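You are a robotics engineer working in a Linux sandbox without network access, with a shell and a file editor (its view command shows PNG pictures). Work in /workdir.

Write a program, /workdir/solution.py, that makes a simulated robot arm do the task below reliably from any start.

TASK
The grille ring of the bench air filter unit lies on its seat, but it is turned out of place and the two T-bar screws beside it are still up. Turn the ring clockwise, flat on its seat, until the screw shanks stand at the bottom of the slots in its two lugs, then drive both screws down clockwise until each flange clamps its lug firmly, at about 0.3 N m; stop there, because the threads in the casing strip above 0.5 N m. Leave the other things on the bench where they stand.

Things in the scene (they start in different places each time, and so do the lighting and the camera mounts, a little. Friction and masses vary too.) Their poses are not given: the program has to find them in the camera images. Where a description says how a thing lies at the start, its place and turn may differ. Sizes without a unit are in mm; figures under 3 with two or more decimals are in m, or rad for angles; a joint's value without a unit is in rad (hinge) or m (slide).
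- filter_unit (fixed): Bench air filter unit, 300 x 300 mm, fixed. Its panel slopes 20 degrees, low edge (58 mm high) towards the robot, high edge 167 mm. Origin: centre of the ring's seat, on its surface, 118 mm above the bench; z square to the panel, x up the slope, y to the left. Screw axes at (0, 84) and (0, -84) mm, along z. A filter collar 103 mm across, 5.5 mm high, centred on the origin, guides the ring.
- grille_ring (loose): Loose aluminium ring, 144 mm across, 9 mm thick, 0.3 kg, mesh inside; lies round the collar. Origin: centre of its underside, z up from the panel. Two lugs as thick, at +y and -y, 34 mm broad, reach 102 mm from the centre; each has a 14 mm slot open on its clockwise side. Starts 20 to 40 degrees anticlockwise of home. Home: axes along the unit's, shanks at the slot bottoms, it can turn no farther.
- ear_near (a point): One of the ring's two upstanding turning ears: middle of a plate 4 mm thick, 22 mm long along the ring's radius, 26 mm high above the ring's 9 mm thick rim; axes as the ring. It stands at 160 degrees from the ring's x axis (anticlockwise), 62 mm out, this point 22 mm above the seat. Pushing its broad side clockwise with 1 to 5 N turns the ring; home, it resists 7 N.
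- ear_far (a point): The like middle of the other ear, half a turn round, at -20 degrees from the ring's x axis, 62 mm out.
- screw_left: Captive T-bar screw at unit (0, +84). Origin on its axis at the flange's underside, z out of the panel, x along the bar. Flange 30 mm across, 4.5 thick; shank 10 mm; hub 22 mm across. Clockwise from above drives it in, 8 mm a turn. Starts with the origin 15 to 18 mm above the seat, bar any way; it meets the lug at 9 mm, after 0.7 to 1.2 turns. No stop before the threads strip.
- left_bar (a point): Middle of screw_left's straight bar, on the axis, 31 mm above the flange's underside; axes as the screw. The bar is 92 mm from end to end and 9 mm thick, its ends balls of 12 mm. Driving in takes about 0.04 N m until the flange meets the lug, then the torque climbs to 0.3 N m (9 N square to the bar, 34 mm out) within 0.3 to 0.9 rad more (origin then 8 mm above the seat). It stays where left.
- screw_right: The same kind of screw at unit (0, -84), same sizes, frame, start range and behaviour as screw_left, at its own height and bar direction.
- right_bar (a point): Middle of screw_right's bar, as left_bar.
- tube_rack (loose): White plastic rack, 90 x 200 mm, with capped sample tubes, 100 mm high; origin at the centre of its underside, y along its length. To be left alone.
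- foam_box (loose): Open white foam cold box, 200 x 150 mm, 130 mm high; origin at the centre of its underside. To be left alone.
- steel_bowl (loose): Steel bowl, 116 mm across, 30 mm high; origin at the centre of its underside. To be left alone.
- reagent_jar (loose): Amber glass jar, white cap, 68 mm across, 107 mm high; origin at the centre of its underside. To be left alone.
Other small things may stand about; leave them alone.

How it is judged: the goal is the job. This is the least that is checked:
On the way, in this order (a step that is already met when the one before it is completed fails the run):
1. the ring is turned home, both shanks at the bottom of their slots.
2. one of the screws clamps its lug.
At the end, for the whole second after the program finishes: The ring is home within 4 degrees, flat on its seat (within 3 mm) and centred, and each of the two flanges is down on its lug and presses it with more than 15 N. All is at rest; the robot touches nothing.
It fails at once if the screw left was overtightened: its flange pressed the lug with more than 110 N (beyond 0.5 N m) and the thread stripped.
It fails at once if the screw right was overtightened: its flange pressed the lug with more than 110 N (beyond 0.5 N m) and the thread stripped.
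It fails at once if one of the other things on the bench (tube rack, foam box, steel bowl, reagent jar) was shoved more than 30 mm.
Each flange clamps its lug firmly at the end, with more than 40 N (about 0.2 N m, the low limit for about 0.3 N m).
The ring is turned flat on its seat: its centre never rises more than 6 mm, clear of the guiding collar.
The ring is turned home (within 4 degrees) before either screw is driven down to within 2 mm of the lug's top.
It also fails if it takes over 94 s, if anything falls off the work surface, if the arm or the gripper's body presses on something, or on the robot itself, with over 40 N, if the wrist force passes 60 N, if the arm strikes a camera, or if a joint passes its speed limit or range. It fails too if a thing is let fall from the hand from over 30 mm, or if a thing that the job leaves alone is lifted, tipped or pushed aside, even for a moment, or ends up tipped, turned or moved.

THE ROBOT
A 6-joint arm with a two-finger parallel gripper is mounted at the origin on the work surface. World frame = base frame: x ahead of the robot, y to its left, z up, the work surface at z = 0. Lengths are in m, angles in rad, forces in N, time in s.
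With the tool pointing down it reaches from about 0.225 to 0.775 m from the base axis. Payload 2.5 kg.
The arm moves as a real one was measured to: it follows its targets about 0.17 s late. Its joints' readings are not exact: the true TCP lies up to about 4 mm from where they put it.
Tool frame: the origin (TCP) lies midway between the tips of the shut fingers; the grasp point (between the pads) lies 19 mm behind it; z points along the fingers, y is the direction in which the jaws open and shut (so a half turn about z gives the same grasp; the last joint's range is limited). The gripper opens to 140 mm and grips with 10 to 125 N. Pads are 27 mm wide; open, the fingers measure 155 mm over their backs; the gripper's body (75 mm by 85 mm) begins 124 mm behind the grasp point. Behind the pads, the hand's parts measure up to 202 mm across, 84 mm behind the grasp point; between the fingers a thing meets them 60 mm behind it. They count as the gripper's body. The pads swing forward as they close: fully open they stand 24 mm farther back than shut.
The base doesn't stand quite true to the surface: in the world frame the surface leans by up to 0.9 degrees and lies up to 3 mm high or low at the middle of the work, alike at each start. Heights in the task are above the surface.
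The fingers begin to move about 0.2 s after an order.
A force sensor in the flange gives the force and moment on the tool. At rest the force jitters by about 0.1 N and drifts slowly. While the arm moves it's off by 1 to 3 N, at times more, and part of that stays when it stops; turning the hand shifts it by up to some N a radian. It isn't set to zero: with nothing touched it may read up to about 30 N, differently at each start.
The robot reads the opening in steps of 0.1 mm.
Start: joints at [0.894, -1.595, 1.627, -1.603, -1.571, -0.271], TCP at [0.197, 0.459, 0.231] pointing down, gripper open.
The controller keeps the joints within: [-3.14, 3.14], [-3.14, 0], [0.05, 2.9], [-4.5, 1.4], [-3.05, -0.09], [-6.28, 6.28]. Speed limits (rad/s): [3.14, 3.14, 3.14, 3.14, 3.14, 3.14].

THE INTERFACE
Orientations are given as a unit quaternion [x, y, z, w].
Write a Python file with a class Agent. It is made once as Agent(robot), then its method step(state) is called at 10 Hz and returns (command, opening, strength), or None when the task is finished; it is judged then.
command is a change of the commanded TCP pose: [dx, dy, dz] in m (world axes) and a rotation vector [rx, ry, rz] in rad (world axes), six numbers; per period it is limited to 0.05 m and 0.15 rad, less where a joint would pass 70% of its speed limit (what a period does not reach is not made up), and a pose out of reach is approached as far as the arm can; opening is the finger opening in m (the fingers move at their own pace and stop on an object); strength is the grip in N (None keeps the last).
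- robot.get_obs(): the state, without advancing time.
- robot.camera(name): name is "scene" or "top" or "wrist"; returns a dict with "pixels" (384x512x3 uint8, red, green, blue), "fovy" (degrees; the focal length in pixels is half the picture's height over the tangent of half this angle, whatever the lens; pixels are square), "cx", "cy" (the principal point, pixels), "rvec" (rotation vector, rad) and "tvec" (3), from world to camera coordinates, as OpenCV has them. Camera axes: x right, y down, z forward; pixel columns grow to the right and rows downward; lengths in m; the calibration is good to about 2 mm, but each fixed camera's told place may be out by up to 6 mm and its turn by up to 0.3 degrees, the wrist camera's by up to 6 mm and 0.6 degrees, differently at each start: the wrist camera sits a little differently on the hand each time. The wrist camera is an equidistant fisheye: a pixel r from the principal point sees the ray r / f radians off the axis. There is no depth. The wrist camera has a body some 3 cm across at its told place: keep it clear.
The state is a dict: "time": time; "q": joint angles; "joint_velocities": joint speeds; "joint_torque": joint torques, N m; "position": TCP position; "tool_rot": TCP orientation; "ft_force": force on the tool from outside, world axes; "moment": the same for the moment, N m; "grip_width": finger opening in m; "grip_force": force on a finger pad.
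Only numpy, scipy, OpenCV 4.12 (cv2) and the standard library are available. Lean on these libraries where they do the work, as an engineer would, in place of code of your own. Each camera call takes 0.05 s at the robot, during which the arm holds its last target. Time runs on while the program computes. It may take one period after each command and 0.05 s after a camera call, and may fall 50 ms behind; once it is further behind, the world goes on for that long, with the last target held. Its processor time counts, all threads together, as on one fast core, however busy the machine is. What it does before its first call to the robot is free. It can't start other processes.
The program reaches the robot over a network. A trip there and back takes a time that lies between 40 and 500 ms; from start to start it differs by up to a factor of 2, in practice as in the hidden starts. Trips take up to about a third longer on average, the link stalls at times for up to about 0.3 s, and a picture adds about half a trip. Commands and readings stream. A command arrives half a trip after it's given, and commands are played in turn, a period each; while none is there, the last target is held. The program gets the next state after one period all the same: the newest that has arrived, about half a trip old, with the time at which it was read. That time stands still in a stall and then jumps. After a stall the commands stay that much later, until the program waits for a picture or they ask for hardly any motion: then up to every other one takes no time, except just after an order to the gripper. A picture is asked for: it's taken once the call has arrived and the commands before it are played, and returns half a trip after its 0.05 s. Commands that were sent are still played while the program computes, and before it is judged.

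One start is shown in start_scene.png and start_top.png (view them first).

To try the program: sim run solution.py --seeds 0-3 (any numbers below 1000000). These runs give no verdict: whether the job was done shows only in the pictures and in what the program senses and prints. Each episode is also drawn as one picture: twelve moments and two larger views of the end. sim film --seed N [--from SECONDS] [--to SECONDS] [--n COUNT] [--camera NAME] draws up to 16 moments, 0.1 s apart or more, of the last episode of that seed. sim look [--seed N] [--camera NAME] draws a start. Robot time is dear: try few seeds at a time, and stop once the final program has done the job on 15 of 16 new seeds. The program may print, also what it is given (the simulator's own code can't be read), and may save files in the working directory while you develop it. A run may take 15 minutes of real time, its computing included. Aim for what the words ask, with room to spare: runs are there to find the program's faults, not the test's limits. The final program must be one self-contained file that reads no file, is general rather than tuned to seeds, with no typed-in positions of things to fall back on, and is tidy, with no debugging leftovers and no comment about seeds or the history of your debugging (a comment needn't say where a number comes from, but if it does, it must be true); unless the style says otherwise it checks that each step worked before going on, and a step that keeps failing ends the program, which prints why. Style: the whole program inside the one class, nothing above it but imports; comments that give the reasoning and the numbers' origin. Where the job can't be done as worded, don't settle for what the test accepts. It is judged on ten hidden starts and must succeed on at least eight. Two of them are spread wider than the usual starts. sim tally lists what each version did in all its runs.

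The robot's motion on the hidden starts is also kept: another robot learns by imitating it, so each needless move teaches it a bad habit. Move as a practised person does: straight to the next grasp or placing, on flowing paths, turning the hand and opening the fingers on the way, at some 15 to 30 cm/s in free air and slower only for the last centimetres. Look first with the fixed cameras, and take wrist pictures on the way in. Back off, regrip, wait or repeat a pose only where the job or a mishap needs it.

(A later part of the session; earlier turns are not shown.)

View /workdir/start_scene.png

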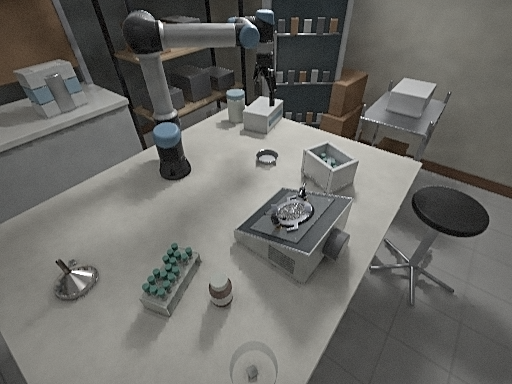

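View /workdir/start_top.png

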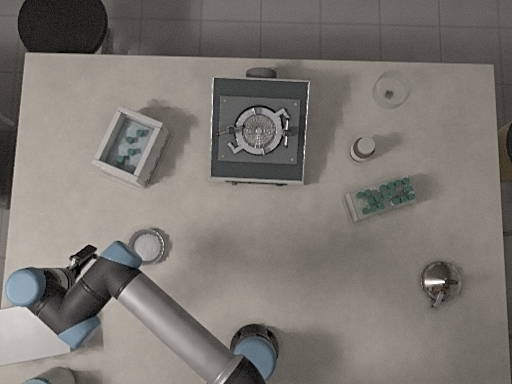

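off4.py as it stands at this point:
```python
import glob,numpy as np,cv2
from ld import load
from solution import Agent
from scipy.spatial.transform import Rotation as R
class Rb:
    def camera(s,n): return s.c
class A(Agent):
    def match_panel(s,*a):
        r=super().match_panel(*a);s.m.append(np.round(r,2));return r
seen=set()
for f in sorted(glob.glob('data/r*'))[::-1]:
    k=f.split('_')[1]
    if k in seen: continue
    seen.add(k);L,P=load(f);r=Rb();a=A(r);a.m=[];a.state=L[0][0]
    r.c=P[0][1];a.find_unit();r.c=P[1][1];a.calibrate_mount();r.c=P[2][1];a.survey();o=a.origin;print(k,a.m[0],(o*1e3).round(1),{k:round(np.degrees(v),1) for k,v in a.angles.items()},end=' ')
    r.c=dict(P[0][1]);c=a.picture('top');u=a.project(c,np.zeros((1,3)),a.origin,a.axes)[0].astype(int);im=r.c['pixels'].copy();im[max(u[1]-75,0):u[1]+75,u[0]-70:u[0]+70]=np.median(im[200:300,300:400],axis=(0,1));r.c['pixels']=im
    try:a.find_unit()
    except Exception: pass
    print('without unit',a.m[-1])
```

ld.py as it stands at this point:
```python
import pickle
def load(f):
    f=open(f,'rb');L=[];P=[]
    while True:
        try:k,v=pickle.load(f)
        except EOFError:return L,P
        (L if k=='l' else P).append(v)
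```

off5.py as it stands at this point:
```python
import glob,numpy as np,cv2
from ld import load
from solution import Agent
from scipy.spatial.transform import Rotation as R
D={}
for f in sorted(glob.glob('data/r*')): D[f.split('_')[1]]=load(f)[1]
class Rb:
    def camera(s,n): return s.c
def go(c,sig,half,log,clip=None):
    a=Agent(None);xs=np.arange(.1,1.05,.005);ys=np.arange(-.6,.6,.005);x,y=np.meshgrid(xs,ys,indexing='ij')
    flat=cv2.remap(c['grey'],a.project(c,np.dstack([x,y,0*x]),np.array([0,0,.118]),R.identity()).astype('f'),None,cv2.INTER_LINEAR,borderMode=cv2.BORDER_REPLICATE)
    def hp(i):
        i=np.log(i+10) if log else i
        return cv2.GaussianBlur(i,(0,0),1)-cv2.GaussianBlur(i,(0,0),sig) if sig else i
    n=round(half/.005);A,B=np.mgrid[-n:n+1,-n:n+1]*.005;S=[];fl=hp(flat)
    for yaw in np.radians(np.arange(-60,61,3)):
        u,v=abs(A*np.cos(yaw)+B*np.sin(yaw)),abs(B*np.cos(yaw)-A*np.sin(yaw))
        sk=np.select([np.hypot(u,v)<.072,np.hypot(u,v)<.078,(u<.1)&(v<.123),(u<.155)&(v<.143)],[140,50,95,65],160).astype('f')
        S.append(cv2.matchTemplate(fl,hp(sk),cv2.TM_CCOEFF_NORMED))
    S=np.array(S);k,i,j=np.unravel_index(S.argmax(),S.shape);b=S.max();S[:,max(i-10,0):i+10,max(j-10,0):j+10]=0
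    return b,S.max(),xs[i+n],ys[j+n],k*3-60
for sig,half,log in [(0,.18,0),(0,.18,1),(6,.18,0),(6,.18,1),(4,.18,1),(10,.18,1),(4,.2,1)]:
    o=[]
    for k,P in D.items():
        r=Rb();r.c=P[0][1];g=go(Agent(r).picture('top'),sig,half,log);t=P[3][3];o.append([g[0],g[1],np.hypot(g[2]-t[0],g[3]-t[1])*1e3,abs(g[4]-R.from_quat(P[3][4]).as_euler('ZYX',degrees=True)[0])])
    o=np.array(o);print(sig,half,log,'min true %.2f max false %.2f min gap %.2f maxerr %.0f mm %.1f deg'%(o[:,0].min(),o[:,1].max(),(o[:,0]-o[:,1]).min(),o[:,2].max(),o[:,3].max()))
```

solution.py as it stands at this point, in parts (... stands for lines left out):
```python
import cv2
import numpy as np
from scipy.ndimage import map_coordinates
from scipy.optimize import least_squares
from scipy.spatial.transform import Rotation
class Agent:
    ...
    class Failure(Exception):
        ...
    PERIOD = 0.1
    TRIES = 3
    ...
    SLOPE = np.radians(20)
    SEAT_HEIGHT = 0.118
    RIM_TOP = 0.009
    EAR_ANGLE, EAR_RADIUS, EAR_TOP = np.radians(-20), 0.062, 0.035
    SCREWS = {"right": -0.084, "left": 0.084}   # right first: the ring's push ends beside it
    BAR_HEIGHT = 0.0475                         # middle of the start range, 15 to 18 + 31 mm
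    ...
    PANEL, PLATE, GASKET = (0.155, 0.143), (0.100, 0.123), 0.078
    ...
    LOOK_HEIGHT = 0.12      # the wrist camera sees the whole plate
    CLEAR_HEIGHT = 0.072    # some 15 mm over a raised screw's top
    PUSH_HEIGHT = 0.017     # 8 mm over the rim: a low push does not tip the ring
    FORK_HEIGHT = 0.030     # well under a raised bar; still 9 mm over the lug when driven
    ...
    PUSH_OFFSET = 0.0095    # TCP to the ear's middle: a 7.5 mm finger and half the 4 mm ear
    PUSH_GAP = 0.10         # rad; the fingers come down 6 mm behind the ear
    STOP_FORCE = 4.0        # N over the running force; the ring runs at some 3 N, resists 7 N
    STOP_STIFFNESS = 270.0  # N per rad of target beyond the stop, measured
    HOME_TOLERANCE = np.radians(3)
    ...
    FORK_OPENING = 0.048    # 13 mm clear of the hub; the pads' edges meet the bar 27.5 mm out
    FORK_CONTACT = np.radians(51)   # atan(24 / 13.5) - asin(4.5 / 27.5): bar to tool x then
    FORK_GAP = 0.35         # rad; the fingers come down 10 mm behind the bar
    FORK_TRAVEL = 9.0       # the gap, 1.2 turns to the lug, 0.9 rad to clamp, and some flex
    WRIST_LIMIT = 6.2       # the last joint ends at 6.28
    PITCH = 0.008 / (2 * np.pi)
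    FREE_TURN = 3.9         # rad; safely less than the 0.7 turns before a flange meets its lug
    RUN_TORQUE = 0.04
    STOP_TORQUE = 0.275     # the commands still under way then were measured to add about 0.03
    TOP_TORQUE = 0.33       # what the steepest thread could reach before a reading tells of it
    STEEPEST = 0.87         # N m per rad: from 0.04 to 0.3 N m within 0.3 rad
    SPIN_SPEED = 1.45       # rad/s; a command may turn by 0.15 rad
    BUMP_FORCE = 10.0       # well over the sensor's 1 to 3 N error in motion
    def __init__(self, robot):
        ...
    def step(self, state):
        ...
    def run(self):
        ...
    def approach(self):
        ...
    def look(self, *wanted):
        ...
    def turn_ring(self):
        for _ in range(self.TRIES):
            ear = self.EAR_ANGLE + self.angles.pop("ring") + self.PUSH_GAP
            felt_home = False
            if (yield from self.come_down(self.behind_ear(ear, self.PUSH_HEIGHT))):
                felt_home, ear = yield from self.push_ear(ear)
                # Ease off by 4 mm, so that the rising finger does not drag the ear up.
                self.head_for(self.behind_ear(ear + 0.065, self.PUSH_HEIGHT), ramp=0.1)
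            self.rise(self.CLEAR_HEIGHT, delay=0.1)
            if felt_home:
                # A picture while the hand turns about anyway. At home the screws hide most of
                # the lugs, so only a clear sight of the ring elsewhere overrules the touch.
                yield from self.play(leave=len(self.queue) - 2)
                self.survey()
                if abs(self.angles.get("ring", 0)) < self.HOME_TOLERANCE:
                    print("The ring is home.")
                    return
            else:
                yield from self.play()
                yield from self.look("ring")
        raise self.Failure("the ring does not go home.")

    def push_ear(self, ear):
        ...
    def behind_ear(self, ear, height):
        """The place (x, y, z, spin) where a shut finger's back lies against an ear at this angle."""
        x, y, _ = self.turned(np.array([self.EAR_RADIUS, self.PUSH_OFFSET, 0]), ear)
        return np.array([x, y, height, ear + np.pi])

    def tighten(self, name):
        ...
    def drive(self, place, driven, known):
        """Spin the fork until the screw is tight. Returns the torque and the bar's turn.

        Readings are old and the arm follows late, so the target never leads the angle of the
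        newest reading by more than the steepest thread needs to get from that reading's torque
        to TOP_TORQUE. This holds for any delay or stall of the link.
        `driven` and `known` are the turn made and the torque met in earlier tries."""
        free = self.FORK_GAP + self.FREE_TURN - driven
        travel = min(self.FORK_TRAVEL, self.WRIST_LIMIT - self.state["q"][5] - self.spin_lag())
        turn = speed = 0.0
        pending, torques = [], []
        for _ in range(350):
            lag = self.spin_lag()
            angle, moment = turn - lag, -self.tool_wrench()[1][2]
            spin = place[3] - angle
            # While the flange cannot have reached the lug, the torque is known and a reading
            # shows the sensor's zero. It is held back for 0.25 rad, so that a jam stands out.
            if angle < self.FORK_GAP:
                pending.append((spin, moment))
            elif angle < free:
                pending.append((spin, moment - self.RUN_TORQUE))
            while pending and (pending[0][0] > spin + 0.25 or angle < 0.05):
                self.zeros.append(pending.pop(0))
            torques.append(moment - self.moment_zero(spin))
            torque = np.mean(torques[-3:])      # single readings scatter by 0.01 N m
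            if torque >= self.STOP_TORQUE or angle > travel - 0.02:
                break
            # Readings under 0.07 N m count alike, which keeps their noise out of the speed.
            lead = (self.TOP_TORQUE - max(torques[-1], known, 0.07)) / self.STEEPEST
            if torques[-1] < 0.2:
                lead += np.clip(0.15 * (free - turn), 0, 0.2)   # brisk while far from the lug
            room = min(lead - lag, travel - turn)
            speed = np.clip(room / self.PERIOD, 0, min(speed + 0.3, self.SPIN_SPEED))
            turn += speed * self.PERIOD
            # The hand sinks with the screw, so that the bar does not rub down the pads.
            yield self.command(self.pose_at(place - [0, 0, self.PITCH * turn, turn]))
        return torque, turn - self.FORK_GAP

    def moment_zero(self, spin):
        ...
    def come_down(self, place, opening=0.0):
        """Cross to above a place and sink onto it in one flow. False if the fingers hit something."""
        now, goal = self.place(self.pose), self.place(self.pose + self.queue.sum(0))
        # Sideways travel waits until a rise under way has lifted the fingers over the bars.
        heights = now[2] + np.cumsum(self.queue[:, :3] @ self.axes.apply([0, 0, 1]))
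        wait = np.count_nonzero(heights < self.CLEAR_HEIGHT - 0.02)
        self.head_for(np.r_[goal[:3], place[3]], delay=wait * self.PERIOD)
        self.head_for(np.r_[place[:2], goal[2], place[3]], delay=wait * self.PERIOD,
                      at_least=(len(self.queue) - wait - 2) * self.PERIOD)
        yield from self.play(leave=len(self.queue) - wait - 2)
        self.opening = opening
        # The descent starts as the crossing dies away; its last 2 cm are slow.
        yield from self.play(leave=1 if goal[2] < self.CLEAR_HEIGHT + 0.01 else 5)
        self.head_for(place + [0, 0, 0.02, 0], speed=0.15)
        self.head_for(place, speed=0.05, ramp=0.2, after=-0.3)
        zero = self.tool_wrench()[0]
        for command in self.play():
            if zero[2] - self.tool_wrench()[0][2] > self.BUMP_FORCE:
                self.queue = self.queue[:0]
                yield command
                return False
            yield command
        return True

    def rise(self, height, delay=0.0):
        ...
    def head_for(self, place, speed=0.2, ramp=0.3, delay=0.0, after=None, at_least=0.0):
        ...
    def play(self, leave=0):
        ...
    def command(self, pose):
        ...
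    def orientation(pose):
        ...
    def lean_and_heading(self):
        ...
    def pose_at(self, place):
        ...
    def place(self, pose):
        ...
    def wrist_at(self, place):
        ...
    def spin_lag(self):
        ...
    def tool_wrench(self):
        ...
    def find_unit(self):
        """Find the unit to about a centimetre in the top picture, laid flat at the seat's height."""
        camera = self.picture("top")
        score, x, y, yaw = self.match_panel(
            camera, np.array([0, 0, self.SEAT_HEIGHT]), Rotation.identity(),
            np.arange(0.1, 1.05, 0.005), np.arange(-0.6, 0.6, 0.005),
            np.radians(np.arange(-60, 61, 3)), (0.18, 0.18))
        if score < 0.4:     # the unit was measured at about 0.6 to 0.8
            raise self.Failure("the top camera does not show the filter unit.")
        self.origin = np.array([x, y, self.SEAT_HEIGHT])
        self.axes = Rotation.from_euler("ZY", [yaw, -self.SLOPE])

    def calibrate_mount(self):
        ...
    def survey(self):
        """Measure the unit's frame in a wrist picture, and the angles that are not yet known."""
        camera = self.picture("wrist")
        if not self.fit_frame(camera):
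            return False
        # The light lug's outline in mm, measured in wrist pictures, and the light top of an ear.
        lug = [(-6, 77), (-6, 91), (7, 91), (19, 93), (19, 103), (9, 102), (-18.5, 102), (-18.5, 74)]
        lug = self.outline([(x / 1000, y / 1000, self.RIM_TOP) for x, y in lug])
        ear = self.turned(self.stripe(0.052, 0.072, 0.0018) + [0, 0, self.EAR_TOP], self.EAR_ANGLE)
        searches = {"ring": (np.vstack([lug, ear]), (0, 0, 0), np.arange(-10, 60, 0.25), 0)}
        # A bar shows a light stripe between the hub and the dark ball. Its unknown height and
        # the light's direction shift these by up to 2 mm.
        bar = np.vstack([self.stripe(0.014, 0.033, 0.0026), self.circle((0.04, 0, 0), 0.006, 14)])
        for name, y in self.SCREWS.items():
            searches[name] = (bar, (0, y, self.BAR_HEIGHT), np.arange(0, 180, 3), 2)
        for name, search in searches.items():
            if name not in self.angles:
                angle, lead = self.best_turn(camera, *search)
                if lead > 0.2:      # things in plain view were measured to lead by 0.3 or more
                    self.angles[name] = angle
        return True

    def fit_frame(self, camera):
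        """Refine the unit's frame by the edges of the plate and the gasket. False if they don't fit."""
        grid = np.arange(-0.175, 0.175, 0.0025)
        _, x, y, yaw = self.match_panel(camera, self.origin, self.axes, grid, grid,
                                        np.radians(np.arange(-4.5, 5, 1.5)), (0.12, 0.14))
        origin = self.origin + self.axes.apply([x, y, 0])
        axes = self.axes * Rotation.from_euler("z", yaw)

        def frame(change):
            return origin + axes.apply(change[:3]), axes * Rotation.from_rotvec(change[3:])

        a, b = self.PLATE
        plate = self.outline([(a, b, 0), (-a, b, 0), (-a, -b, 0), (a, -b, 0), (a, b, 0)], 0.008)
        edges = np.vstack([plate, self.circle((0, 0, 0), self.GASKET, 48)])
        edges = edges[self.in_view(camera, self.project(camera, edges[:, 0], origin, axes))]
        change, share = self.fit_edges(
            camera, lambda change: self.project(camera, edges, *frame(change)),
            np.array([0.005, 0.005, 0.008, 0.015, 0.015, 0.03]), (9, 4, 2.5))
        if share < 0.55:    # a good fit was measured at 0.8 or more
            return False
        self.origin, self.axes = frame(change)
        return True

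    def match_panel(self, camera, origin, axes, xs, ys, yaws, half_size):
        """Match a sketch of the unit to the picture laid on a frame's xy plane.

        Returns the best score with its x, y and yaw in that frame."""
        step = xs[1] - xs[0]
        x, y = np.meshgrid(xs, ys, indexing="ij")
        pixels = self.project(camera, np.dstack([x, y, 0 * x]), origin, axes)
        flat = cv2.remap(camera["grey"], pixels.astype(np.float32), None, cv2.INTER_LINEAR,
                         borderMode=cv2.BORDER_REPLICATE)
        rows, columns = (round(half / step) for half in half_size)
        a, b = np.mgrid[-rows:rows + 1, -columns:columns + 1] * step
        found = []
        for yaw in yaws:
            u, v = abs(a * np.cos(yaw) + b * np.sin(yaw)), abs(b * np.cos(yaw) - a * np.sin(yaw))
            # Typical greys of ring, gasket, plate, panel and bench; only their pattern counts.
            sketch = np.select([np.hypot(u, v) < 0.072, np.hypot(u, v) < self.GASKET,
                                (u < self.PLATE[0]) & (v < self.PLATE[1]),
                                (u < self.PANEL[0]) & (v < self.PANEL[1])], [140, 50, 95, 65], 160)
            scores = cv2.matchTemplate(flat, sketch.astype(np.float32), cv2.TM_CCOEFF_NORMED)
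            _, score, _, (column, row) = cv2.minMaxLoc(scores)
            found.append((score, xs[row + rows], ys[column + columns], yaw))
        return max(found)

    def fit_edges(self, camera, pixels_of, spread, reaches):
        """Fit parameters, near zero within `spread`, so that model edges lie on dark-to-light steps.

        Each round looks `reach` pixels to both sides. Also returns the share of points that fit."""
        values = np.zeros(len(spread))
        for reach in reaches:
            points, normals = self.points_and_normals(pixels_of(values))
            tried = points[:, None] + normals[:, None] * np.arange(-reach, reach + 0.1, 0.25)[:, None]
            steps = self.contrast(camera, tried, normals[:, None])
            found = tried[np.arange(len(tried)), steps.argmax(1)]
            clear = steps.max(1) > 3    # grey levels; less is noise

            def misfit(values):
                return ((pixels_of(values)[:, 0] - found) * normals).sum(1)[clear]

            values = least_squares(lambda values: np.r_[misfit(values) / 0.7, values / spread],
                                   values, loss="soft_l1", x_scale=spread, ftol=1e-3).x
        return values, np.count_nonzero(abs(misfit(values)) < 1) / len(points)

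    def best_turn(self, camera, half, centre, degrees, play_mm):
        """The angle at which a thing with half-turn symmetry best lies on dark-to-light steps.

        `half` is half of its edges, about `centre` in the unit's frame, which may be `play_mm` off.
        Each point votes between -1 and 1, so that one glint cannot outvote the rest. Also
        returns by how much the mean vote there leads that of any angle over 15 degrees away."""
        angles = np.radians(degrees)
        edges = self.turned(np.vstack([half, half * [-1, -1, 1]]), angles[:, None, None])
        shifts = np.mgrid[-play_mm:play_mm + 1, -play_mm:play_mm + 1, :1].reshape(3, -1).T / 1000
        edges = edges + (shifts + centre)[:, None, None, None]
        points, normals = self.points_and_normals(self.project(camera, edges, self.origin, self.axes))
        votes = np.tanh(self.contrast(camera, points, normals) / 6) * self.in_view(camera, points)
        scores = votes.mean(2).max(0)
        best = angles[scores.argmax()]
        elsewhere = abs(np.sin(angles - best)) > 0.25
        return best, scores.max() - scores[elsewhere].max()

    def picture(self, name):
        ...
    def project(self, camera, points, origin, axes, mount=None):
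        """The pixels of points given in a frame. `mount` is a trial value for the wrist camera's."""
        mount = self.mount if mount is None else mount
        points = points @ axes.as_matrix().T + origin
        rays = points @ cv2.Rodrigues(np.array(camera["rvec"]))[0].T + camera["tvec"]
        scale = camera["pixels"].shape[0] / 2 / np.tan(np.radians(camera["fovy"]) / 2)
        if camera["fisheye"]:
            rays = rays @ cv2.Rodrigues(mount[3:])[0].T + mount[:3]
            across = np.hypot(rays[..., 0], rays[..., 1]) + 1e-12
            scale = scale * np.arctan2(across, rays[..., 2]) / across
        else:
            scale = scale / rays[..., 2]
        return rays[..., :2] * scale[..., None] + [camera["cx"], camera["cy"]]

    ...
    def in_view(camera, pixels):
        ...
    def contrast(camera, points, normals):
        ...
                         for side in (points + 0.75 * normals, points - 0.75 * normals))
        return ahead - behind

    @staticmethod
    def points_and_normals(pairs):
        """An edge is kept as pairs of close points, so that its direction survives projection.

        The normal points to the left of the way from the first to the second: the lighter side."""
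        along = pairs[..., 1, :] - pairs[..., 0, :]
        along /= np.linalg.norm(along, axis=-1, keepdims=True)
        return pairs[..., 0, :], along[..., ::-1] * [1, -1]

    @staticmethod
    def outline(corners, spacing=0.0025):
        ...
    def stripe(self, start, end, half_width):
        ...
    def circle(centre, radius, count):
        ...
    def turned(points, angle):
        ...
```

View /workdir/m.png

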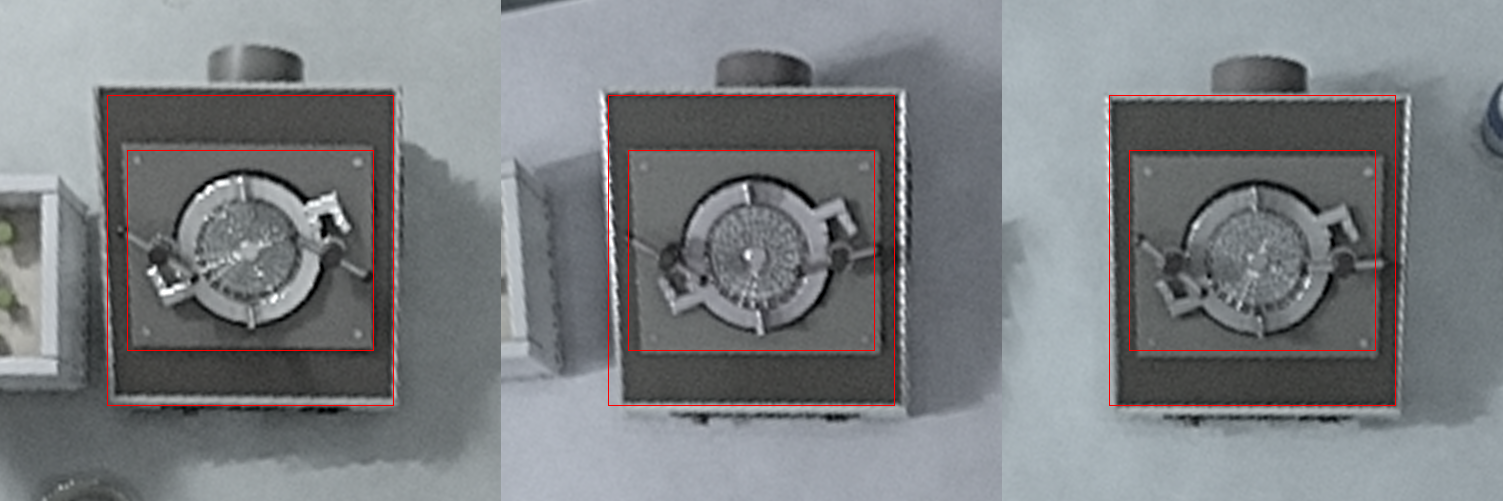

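```bash
cd /workdir; sed -i 's/(u<.155)&(v<.143)\],\[140,50,95,65\],160)/(u<.152)\&(v<.143),(u<.161)\&(v<.152)],[135,50,95,60,170],130)/; s/for sig,half,log in .*/for sig,half,log in [(0,.18,0),(0,.165,0),(0,.18,1),(0,.165,1)]:/' off5.py; python3 off5.py
```

```text
0 0.18 0 min true 0.57 max false 0.41 min gap 0.20 maxerr 13 mm 2.9 deg
0 0.165 0 min true 0.59 max false 0.41 min gap 0.19 maxerr 13 mm 2.9 deg
0 0.18 1 min true 0.62 max false 0.42 min gap 0.24 maxerr 13 mm 1.6 deg
0 0.165 1 min true 0.64 max false 0.42 min gap 0.23 maxerr 13 mm 2.9 deg
```

```bash
cd /workdir; python3 - <<'E'
s=open('solution.py').read()
def rep(a,b):
    global s
    assert s.count(a)==1,a
    s=s.replace(a,b)
rep("            scores = cv2.matchTemplate(flat, sketch.astype(np.float32), cv2.TM_CCOEFF_NORMED)\n",
    "            scores = cv2.matchTemplate(flat, np.log(sketch + 10, dtype=np.float32),\n                                       cv2.TM_CCOEFF_NORMED)\n")
rep("        rows, columns = (round","        flat = np.log(flat + 10)    # in ratios of grey, shadows on the bench weigh less\n        rows, columns = (round")
rep("# single readings scatter by 0.01 N m","# single readings scatter by 0.01 to 0.02 N m")
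rep("# A picture while the hand turns about anyway. At home the screws hide most of\n                # the lugs, so","# A picture where the hand reverses anyway. At home the screws hide most of\n                # the lugs, so")
rep('"""The place (x, y, z, spin) where a shut finger\'s back lies against an ear at this angle."""','"""The place (x, y, z, spin) where a shut finger\'s back touches an ear at this angle."""')
rep('"""Cross to above a place and sink onto it in one flow. False if the fingers hit something."""','"""Cross to above a place and sink onto it in one flow. False if the fingers bump."""')
rep('"""Find the unit to about a centimetre in the top picture, laid flat at the seat\'s height."""','"""Find the unit, to about a centimetre, in the top picture."""')
rep('"""Refine the unit\'s frame by the edges of the plate and the gasket. False if they don\'t fit."""','"""Refine the unit\'s frame by the plate\'s and gasket\'s edges. False if they don\'t fit."""')
rep("(9, 102), (-18.5, 102), (-18.5, 74)]","(9, 102),\n               (-18.5, 102), (-18.5, 74)]")
rep('"""Fit parameters, near zero within `spread`, so that model edges lie on dark-to-light steps.','"""Fit parameters, about zero within `spread`, that put edges on dark-to-light steps.')
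rep("            tried = points[:, None] + normals[:, None] * np.arange(-reach, reach + 0.1, 0.25)[:, None]\n","            offsets = np.arange(-reach, reach + 0.1, 0.25)\n            tried = points[:, None] + normals[:, None] * offsets[:, None]\n")
rep("        points, normals = self.points_and_normals(self.project(camera, edges, self.origin, self.axes))\n","        pixels = self.project(camera, edges, self.origin, self.axes)\n        points, normals = self.points_and_normals(pixels)\n")
rep('"""The pixels of points given in a frame. `mount` is a trial value for the wrist camera\'s."""','"""The pixels of points given in a frame; `mount` tries another wrist camera mount."""')
rep("The normal points to the left of the way from the first to the second: the lighter side.","The normal points left of the way from the first to the second, to the lighter side.")
open('solution.py','w').write(s)
E
awk 'length>100' solution.py; python3 off4.py | cut -c1-170; sed -n 250,300p solution.py
cat > extra3.txt <<'E'

_B2 = Agent
class Agent(_B2):
    n=0; p=0; d=0
    def survey(s):
        s.n+=1
        return False if s.n==1 else super().survey()
    def push_ear(s, ear):
        s.p+=1
        if s.p==1:
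            for i in range(8):
                ear-=0.04; yield s.command(s.pose_at(s.behind_ear(ear,s.PUSH_HEIGHT)))
            return False, ear
        return (yield from super().push_ear(ear))
    def drive(s, place, driven, known):
        s.d+=1
        if s.d==1: s.FORK_TRAVEL=5.5
        r = yield from super().drive(place, driven, known)
        s.FORK_TRAVEL=9.0; print('drive',r)
        return r
E
cat solution.py wrap.txt extra3.txt > dev.py; sim run dev.py --seeds 13; python3 summ.py $(ls -t data/r*|head -1)
python3 - <<'E'
import glob,numpy as np
from ld import load
for f in sorted(glob.glob('data/r2241*')):
    L,P=load(f);b=max(i for i,l in enumerate(L) if l[5][-1]=='push_ear');F0=np.median([l[4][0][1] for l in L[b-9:b-5]])
    print(' '.join('%.1f:%.1f'%(l[2][1]*1e3,l[4][0][1]-F0) for l in L[b-5:b+4]))
E
```

```text
2950.pk [ 0.61  0.58  0.15 -0.16] [574.8 143.1 116.9] {'ring': np.float64(22.8), 'right': np.float64(63.0), 'left': np.float64(57.0)} without unit [0.4  0.5  0.02 1.05]
4525.pk [ 0.78  0.52 -0.05 -0.21] [522.7 -49.5 120.9] {'ring': np.float64(23.8), 'right': np.float64(93.0), 'left': np.float64(51.0)} without unit [0.37 0.51 0.37 0.94]
2888.pk [ 0.71  0.56 -0.    0.16] [542.5  -4.  119.7] {'ring': np.float64(38.8), 'right': np.float64(120.0), 'left': np.float64(177.0)} without unit [0.4  0.64 0.06 0.  ]
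257.pk [0.74 0.51 0.07 0.16] [509.1  73.2 118.2] {'ring': np.float64(27.8), 'right': np.float64(114.0), 'left': np.float64(165.0)} without unit [ 0.39  0.59 -0.08  1.05]
2178.pk [ 0.71  0.52  0.05 -0.16] [518.3  46.4 118.1] {'ring': np.float64(36.8), 'right': np.float64(48.0), 'left': np.float64(123.0)} without unit [0.37 0.59 0.2  1.05]
1650.pk [ 0.74  0.56  0.   -0.1 ] [559.    8.2 118.1] {'ring': np.float64(36.2), 'right': np.float64(114.0), 'left': np.float64(69.0)} without unit [ 0.37  0.56 -0.36  0.
2784.pk [0.74 0.59 0.01 0.05] [584.2  16.2 119. ] {'ring': np.float64(23.2), 'right': np.float64(165.0), 'left': np.float64(78.0)} without unit [ 0.36  0.56 -0.34  0.73]
247.pk [ 0.76  0.64  0.02 -0.21] [629.9  15.4 118.3] {'ring': np.float64(21.2), 'right': np.float64(90.0), 'left': np.float64(141.0)} without unit [ 0.36  0.58 -0.33  0.8
2692.pk [ 0.73  0.51 -0.04 -0.05] [510.7 -39.8 119.6] {'ring': np.float64(26.5), 'right': np.float64(162.0), 'left': np.float64(87.0)} without unit [ 0.43  0.54 -0.39  0.
1041.pk [ 0.72  0.62 -0.07 -0.1 ] [620.4 -65.2 119.3] {'ring': np.float64(21.0), 'right': np.float64(42.0), 'left': np.float64(174.0)} without unit [0.46 0.55 0.01 0.  ]
7251.pk [ 0.65  0.61  0.11 -0.21] [611.7 112.2 116.3] {'ring': np.float64(23.8), 'right': np.float64(105.0), 'left': np.float64(60.0)} without unit [ 0.38  0.5  -0.24  0.
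674.pk [ 0.8   0.56 -0.01  0.21] [556.5 -14.5 117.8] {'ring': np.float64(28.0), 'right': np.float64(177.0), 'left': np.float64(105.0)} without unit [0.48 0.65 0.07 0.  ]
3235.pk [ 0.72  0.54 -0.12 -0.26] [ 533.5 -120.   120. ] {'ring': np.float64(34.5), 'right': np.float64(51.0), 'left': np.float64(105.0)} without unit [ 0.48  0.63 -0.04 
        return torque, turn - self.FORK_GAP

    def moment_zero(self, spin):
        """The sensor's zero for the screw's torque at this spin.

        Measured in free air, it swings like a sine of the spin, at some starts by more than the
        whole clamping torque; one fitted sine holds for a whole run to about 0.02 N m."""
        spins, moments = np.transpose(self.zeros)
        terms = np.c_[np.ones(len(spins)), np.cos(spins), np.sin(spins)]
        # Two faint extra rows keep the sine small until enough of it has been seen.
        fit = np.linalg.lstsq(np.vstack([terms, [[0, 0.04, 0], [0, 0, 0.04]]]),
                              np.r_[moments, 0, 0], rcond=None)[0]
        return fit @ [1, np.cos(spin), np.sin(spin)]

    # ------------------------------------------------------------------ motion

    def come_down(self, place, opening=0.0):
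        """Cross to above a place and sink onto it in one flow. False if the fingers bump."""
        now, goal = self.place(self.pose), self.place(self.pose + self.queue.sum(0))
        # Sideways travel waits until a rise under way has lifted the fingers over the bars.
        heights = now[2] + np.cumsum(self.queue[:, :3] @ self.axes.apply([0, 0, 1]))
        wait = np.count_nonzero(heights < self.CLEAR_HEIGHT - 0.02)
        self.head_for(np.r_[goal[:3], place[3]], delay=wait * self.PERIOD)
        self.head_for(np.r_[place[:2], goal[2], place[3]], delay=wait * self.PERIOD,
                      at_least=(len(self.queue) - wait - 2) * self.PERIOD)
        yield from self.play(leave=len(self.queue) - wait - 2)
        self.opening = opening
        # The descent starts as the crossing dies away; its last 2 cm are slow.
        yield from self.play(leave=1 if goal[2] < self.CLEAR_HEIGHT + 0.01 else 5)
        self.head_for(place + [0, 0, 0.02, 0], speed=0.15)
        self.head_for(place, speed=0.05, ramp=0.2, after=-0.3)
        zero = self.tool_wrench()[0]
        for command in self.play():
            if zero[2] - self.tool_wrench()[0][2] > self.BUMP_FORCE:
                self.queue = self.queue[:0]
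                yield command
                return False
            yield command
        return True

    def rise(self, height, delay=0.0):
        """Plan a lift, square to the panel, to at least this height."""
        place = self.place(self.pose + self.queue.sum(0))
        place[2] = max(place[2], height)
        self.head_for(place, speed=0.15, delay=delay)

    def head_for(self, place, speed=0.2, ramp=0.3, delay=0.0, after=None, at_least=0.0):
        """Lay a move to a place over those already planned, so that they blend.

        It starts `delay` from now or, if given, `after` the end of the planned ones."""
        change = self.pose_at(place) - self.pose - self.queue.sum(0)
seed 13: ran (33.97 s, 0.07 s of it while the program computed)
  peaks (forces smoothed over 0.04 s; joint_speed as a share of its limit): {'wrist_N': 8.66, 'joint_speed': 0.55}
  printed:
    coarse [595. 115. 118.] mount share 0.94
    /workdir/data/r224282_1925.pk mount [ 3.   1.7 -4.   1.7  2.6  8.7]
    survey t=2.9 True [584.4 115.2 117. ] [ -6.3 -19.5  -0.4] 20.5(0.82) 45.0(0.48) 54.0(0.59) share 0.92
    survey t=5.9 True [584.4 114.7 117.4] [ -6.2 -19.5  -0.3] 10.8(0.44) share 0.89
    survey t=9.2 True [584.3 114.2 117.7] [ -6.2 -19.6  -0.2] 0.2(0.32) share 0.86
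    The ring is home.
    drive (np.float64(0.12562853992165493), np.float64(5.15))
    survey t=19.9 True [584.3 114.8 117.2] [ -6.3 -19.7   0.1] 114.0(0.51) share 0.93
    drive (np.float64(0.29732931739818064), np.float64(0.4711920697686629))
    The right screw is tight after 0.89 turns (stopped on reading 0.30 N m).
    drive (np.float64(0.2783341454807937), np.float64(5.735752996405983))
    The left screw is tight after 0.91 turns (stopped on reading 0.28 N m).
    Done: the ring is home and both screws are clamped.
seed 13 drawn, picture: /workdir/pics/film_27_13.png
1 run
data/r224282_1925.pk
-11.8:0.3 -12.3:0.6 -12.7:0.4 -13.1:0.1 -13.3:1.8 -13.6:3.4 -13.8:4.8 -13.9:4.3 -12.7:-2.7
-11.1:0.1 -11.5:0.5 -12.1:0.2 -12.5:-0.1 -12.8:1.6 -13.1:4.0 -13.3:5.3 -13.4:5.8 -13.2:-1.6
-11.8:0.5 -12.2:0.0 -12.7:0.2 -13.1:1.8 -13.4:2.6 -13.7:3.8 -13.8:4.7 -13.9:6.3 -13.7:-1.3
-11.9:0.9 -12.4:0.8 -12.8:1.6 -13.1:2.4 -13.4:3.6 -13.6:5.5 -13.8:7.2 -13.9:7.1 -13.7:1.5
-12.2:-0.2 -12.7:0.6 -13.3:0.7 -13.6:2.4 -14.0:3.9 -14.2:5.2 -14.4:6.7 -14.5:7.4 -14.2:0.4
-11.8:-0.4 -12.3:-0.1 -12.8:-0.4 -13.3:0.6 -13.7:2.9 -14.0:4.1 -14.2:4.7 -14.3:4.7 -12.8:-2.0
Traceback (most recent call last):
  File "/workdir/summ.py", line 17, in <module>
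    print('  push %.1f-%.1f run %.1f peak %.1f off_home %.3f'%(L[a][0]['time'],L[b][0]['time'],np.median(F[7:13]),F.max(),L[b][6]['off_home']),'pos',L[j][2]*1e3)
                                                                                                                          ~~~~~~~^^^^^^^^^^^^
KeyError: 'off_home'
```

```bash
cd /workdir; md5sum solution.py; sim run solution.py --seeds 100-107
```

```text
60f77ab9fa5f3cf7ec3ae388625bb728  solution.py
seed 100: ran (32.37 s, 0.07 s of it while the program computed)
  peaks (forces smoothed over 0.04 s; joint_speed as a share of its limit): {'wrist_N': 6.36, 'joint_speed': 0.5}
  printed:
    The ring is home.
    The right screw is tight after 1.19 turns (stopped on reading 0.28 N m).
    The left screw is tight after 0.99 turns (stopped on reading 0.29 N m).
    Done: the ring is home and both screws are clamped.
seed 101: ran (30.8 s, 0.09 s of it while the program computed)
  peaks (forces smoothed over 0.04 s; joint_speed as a share of its limit): {'wrist_N': 9.49, 'joint_speed': 0.55}
  printed:
    The ring is home.
    The right screw is tight after 1.18 turns (stopped on reading 0.29 N m).
    The left screw is tight after 0.89 turns (stopped on reading 0.31 N m).
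    Done: the ring is home and both screws are clamped.
seed 102: ran (30.16 s, 0.09 s of it while the program computed)
  peaks (forces smoothed over 0.04 s; joint_speed as a share of its limit): {'wrist_N': 7.73, 'joint_speed': 0.48}
  printed:
    The ring is home.
    The right screw is tight after 1.17 turns (stopped on reading 0.28 N m).
    The left screw is tight after 0.89 turns (stopped on reading 0.28 N m).
    Done: the ring is home and both screws are clamped.
seed 103: ran (30.64 s, 0.07 s of it while the program computed)
  peaks (forces smoothed over 0.04 s; joint_speed as a share of its limit): {'wrist_N': 10.16, 'joint_speed': 0.54}
  printed:
    The ring is home.
    The right screw is tight after 1.10 turns (stopped on reading 0.30 N m).
    The left screw is tight after 0.99 turns (stopped on reading 0.29 N m).
    Done: the ring is home and both screws are clamped.
seed 104: ran (31.12 s, 0.07 s of it while the program computed)
  peaks (forces smoothed over 0.04 s; joint_speed as a share of its limit): {'wrist_N': 6.93, 'joint_speed': 0.49}
  printed:
    The ring is home.
    The right screw is tight after 0.95 turns (stopped on reading 0.29 N m).
    The left screw is tight after 1.01 turns (stopped on reading 0.28 N m).
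    Done: the ring is home and both screws are clamped.
seed 105: ran (34.62 s, 0.07 s of it while the program computed)
  peaks (forces smoothed over 0.04 s; joint_speed as a share of its limit): {'wrist_N': 8.24, 'joint_speed': 0.49}
  printed:
    The ring is home.
    The right screw is tight after 1.15 turns (stopped on reading 0.31 N m).
    The left screw is tight after 1.03 turns (stopped on reading 0.29 N m).
    Done: the ring is home and both screws are clamped.
seed 106: ran (35.5 s, 0.07 s of it while the program computed)
  peaks (forces smoothed over 0.04 s; joint_speed as a share of its limit): {'wrist_N': 15.78, 'joint_speed': 0.53}
  printed:
    The ring is home.
    The right screw is tight after 1.24 turns (stopped on reading 0.28 N m).
    The left screw is tight after 1.13 turns (stopped on reading 0.30 N m).
    Done: the ring is home and both screws are clamped.
seed 107: ran (31.78 s, 0.07 s of it while the program computed)
  peaks (forces smoothed over 0.04 s; joint_speed as a share of its limit): {'wrist_N': 8.76, 'joint_speed': 0.58}
  printed:
    The ring is home.
    The right screw is tight after 0.95 turns (stopped on reading 0.29 N m).
    The left screw is tight after 1.19 turns (stopped on reading 0.29 N m).
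    Done: the ring is home and both screws are clamped.
seed 100 drawn, picture: /workdir/pics/film_35_100.png
seed 101 drawn, picture: /workdir/pics/film_35_101.png
seed 102 drawn, picture: /workdir/pics/film_35_102.png
seed 103 drawn, picture: /workdir/pics/film_35_103.png
seed 104 drawn, picture: /workdir/pics/film_35_104.png
seed 105 drawn, picture: /workdir/pics/film_35_105.png
seed 106 drawn, picture: /workdir/pics/film_35_106.png
seed 107 drawn, picture: /workdir/pics/film_35_107.png
8 run
```

```bash
cd /workdir; sim run solution.py --seeds 108-115 | grep -v drawn; python3 - <<'E'
import cv2,glob,numpy as np
for k,a in enumerate((100,108)):
    ims=[]
    for s in range(a,a+8):
        im=cv2.imread(glob.glob(f'pics/film_*_{s}.png')[0])[675:];ims.append(cv2.resize(im,None,fx=.75,fy=.75,interpolation=cv2.INTER_AREA))
    cv2.imwrite(f'm{k}.png',np.vstack([np.hstack(ims[i:i+2]) for i in range(0,8,2)]))
E
sim tally
```

View /workdir/m0.png

View /workdir/m1.png

```text
seed 108: ran (30.38 s, 0.07 s of it while the program computed)
  peaks (forces smoothed over 0.04 s; joint_speed as a share of its limit): {'wrist_N': 7.59, 'joint_speed': 0.48}
  printed:
    The ring is home.
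    The right screw is tight after 1.02 turns (stopped on reading 0.28 N m).
    The left screw is tight after 1.09 turns (stopped on reading 0.29 N m).
    Done: the ring is home and both screws are clamped.
seed 109: ran (30.07 s, 0.08 s of it while the program computed)
  peaks (forces smoothed over 0.04 s; joint_speed as a share of its limit): {'wrist_N': 10.57, 'joint_speed': 0.51}
  printed:
    The ring is home.
    The right screw is tight after 0.87 turns (stopped on reading 0.29 N m).
    The left screw is tight after 1.04 turns (stopped on reading 0.28 N m).
    Done: the ring is home and both screws are clamped.
seed 110: ran (34.28 s, 0.07 s of it while the program computed)
  peaks (forces smoothed over 0.04 s; joint_speed as a share of its limit): {'wrist_N': 12.53, 'joint_speed': 0.55}
  printed:
    The ring is home.
    The right screw is tight after 1.09 turns (stopped on reading 0.29 N m).
    The left screw is tight after 1.22 turns (stopped on reading 0.29 N m).
    Done: the ring is home and both screws are clamped.
seed 111: ran (35.25 s, 0.07 s of it while the program computed)
  peaks (forces smoothed over 0.04 s; joint_speed as a share of its limit): {'wrist_N': 7.58, 'joint_speed': 0.49}
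  printed:
    The ring is home.
    The right screw is tight after 1.19 turns (stopped on reading 0.28 N m).
    The left screw is tight after 1.17 turns (stopped on reading 0.28 N m).
    Done: the ring is home and both screws are clamped.
seed 112: ran (30.72 s, 0.08 s of it while the program computed)
  peaks (forces smoothed over 0.04 s; joint_speed as a share of its limit): {'wrist_N': 6.26, 'joint_speed': 0.49}
  printed:
    The ring is home.
    The right screw is tight after 0.98 turns (stopped on reading 0.29 N m).
    The left screw is tight after 1.14 turns (stopped on reading 0.28 N m).
    Done: the ring is home and both screws are clamped.
seed 113: ran (29.75 s, 0.07 s of it while the program computed)
  peaks (forces smoothed over 0.04 s; joint_speed as a share of its limit): {'wrist_N': 9.98, 'joint_speed': 0.51}
  printed:
    The ring is home.
    The right screw is tight after 0.99 turns (stopped on reading 0.30 N m).
    The left screw is tight after 1.24 turns (stopped on reading 0.29 N m).
    Done: the ring is home and both screws are clamped.
seed 114: ran (32.3 s, 0.08 s of it while the program computed)
  peaks (forces smoothed over 0.04 s; joint_speed as a share of its limit): {'wrist_N': 9.31, 'joint_speed': 0.5}
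  printed:
    The ring is home.
    The right screw is tight after 1.22 turns (stopped on reading 0.29 N m).
    The left screw is tight after 0.92 turns (stopped on reading 0.28 N m).
    Done: the ring is home and both screws are clamped.
seed 115: ran (31.78 s, 0.07 s of it while the program computed)
  peaks (forces smoothed over 0.04 s; joint_speed as a share of its limit): {'wrist_N': 8.08, 'joint_speed': 0.56}
  printed:
    The ring is home.
    The right screw is tight after 1.09 turns (stopped on reading 0.30 N m).
    The left screw is tight after 1.17 turns (stopped on reading 0.28 N m).
    Done: the ring is home and both screws are clamped.
8 run
version 1, probe0.py: 6 runs, on seeds 0-5; peak wrist force 0 N, highest fall 0 mm, largest shift of a thing to be left alone 0 mm
version 2, probe1.py: 2 runs, on seeds 0-1; peak wrist force 2 N, highest fall 0 mm, largest shift of a thing to be left alone 0 mm
version 3, dev.py: 1 runs, on seeds 0; peak wrist force 74 N, highest fall 0 mm, largest shift of a thing to be left alone 0 mm
version 4, dev.py: 1 runs, on seeds 0; peak wrist force 13 N, highest fall 0 mm, largest shift of a thing to be left alone 0 mm
version 5, dev.py: 4 runs, on seeds 1-4; peak wrist force 10 N, highest fall 0 mm, largest shift of a thing to be left alone 0 mm
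version 6, dev.py: 1 runs, on seeds 5; peak wrist force 7 N, highest fall 0 mm, largest shift of a thing to be left alone 0 mm
version 7, dev.py: 1 runs, on seeds 6; peak wrist force 12 N, highest fall 0 mm, largest shift of a thing to be left alone 0 mm
version 8, dev.py: 2 runs, on seeds 5-6; peak wrist force 14 N, highest fall 0 mm, largest shift of a thing to be left alone 0 mm
version 9, dev.py: 2 runs, on seeds 2-3; peak wrist force 10 N, highest fall 0 mm, largest shift of a thing to be left alone 0 mm
version 10, dev.py: 6 runs, on seeds 7-12; peak wrist force 11 N, highest fall 0 mm, largest shift of a thing to be left alone 0 mm
version 11, dev.py: 1 runs, on seeds 13; peak wrist force 9 N, highest fall 0 mm, largest shift of a thing to be left alone 0 mm
version 12, solution.py as it stands: 16 runs, on seeds 100-115; peak wrist force 16 N, highest fall 0 mm, largest shift of a thing to be left alone 0 mm
```

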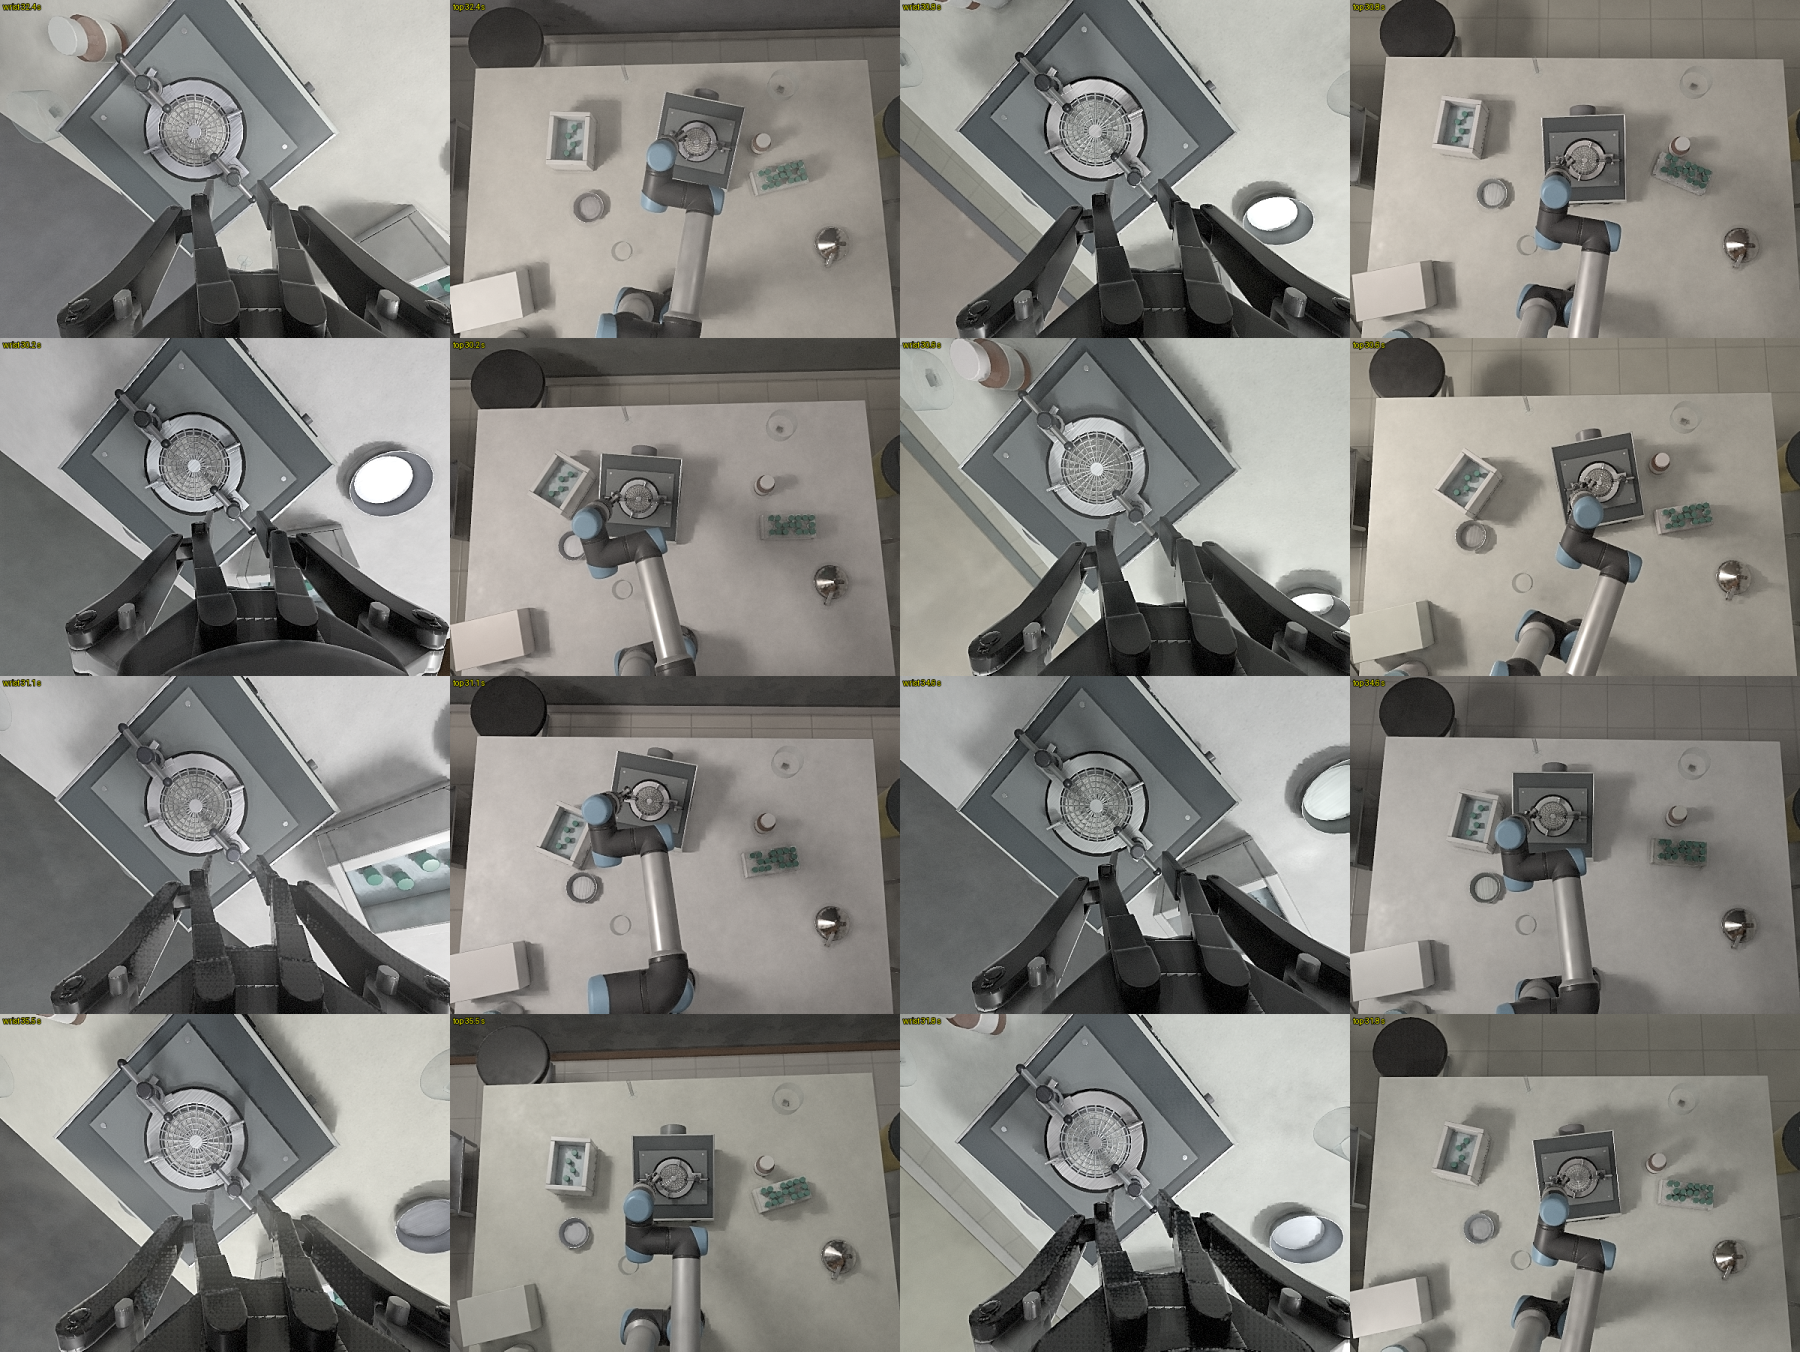

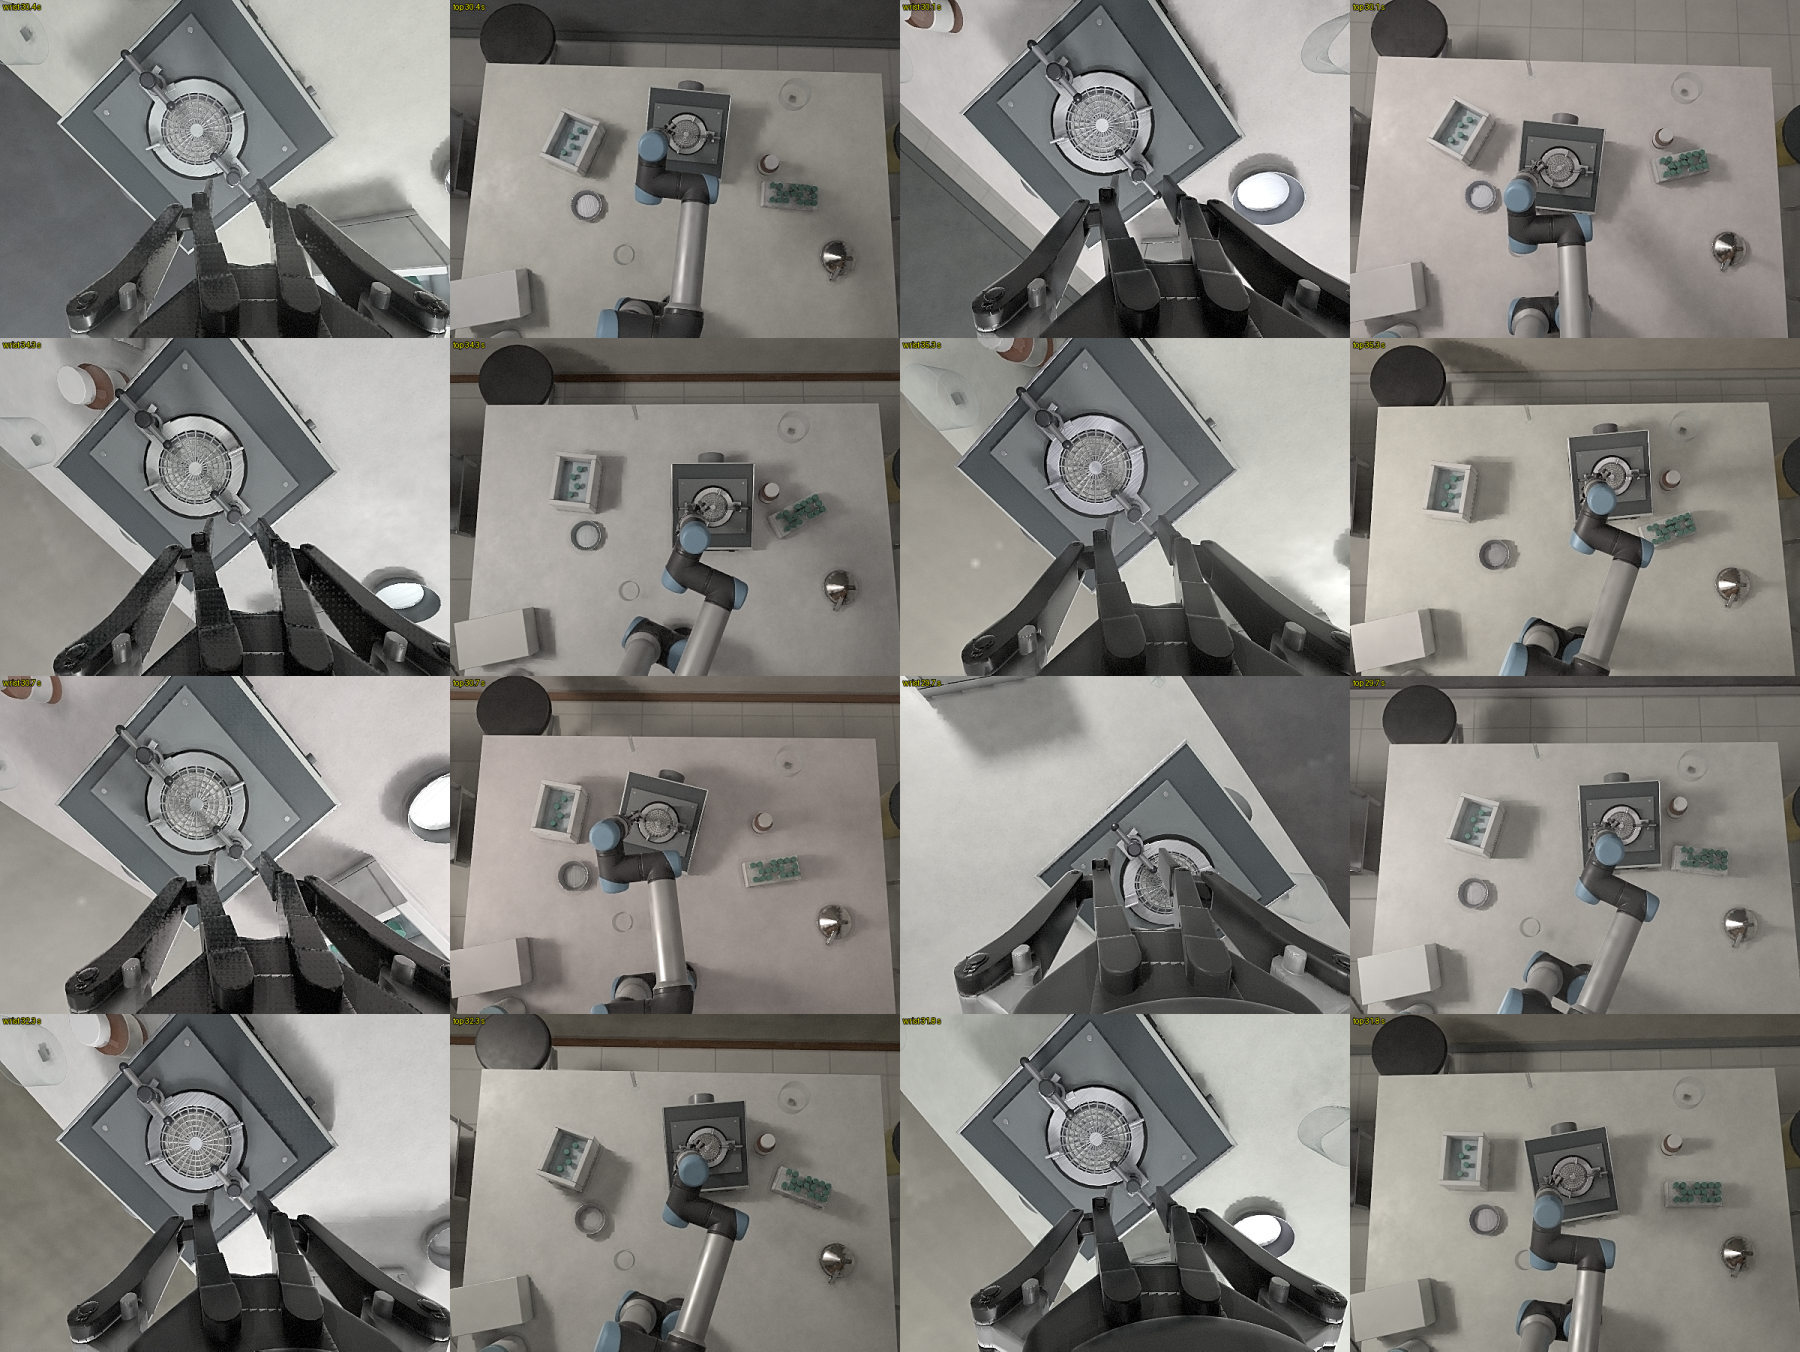

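```bash
cd /workdir; mkdir -p scratch; mv a?.py off*.py probe?.py plot*.py show.py summ.py ld.py dev.py *.txt m*.png z.png data scratch/; rm -rf __pycache__; md5sum solution.py; ls
```

```text
60f77ab9fa5f3cf7ec3ae388625bb728  solution.py
pics
scratch
solution.py
start_scene.png
start_top.png
```

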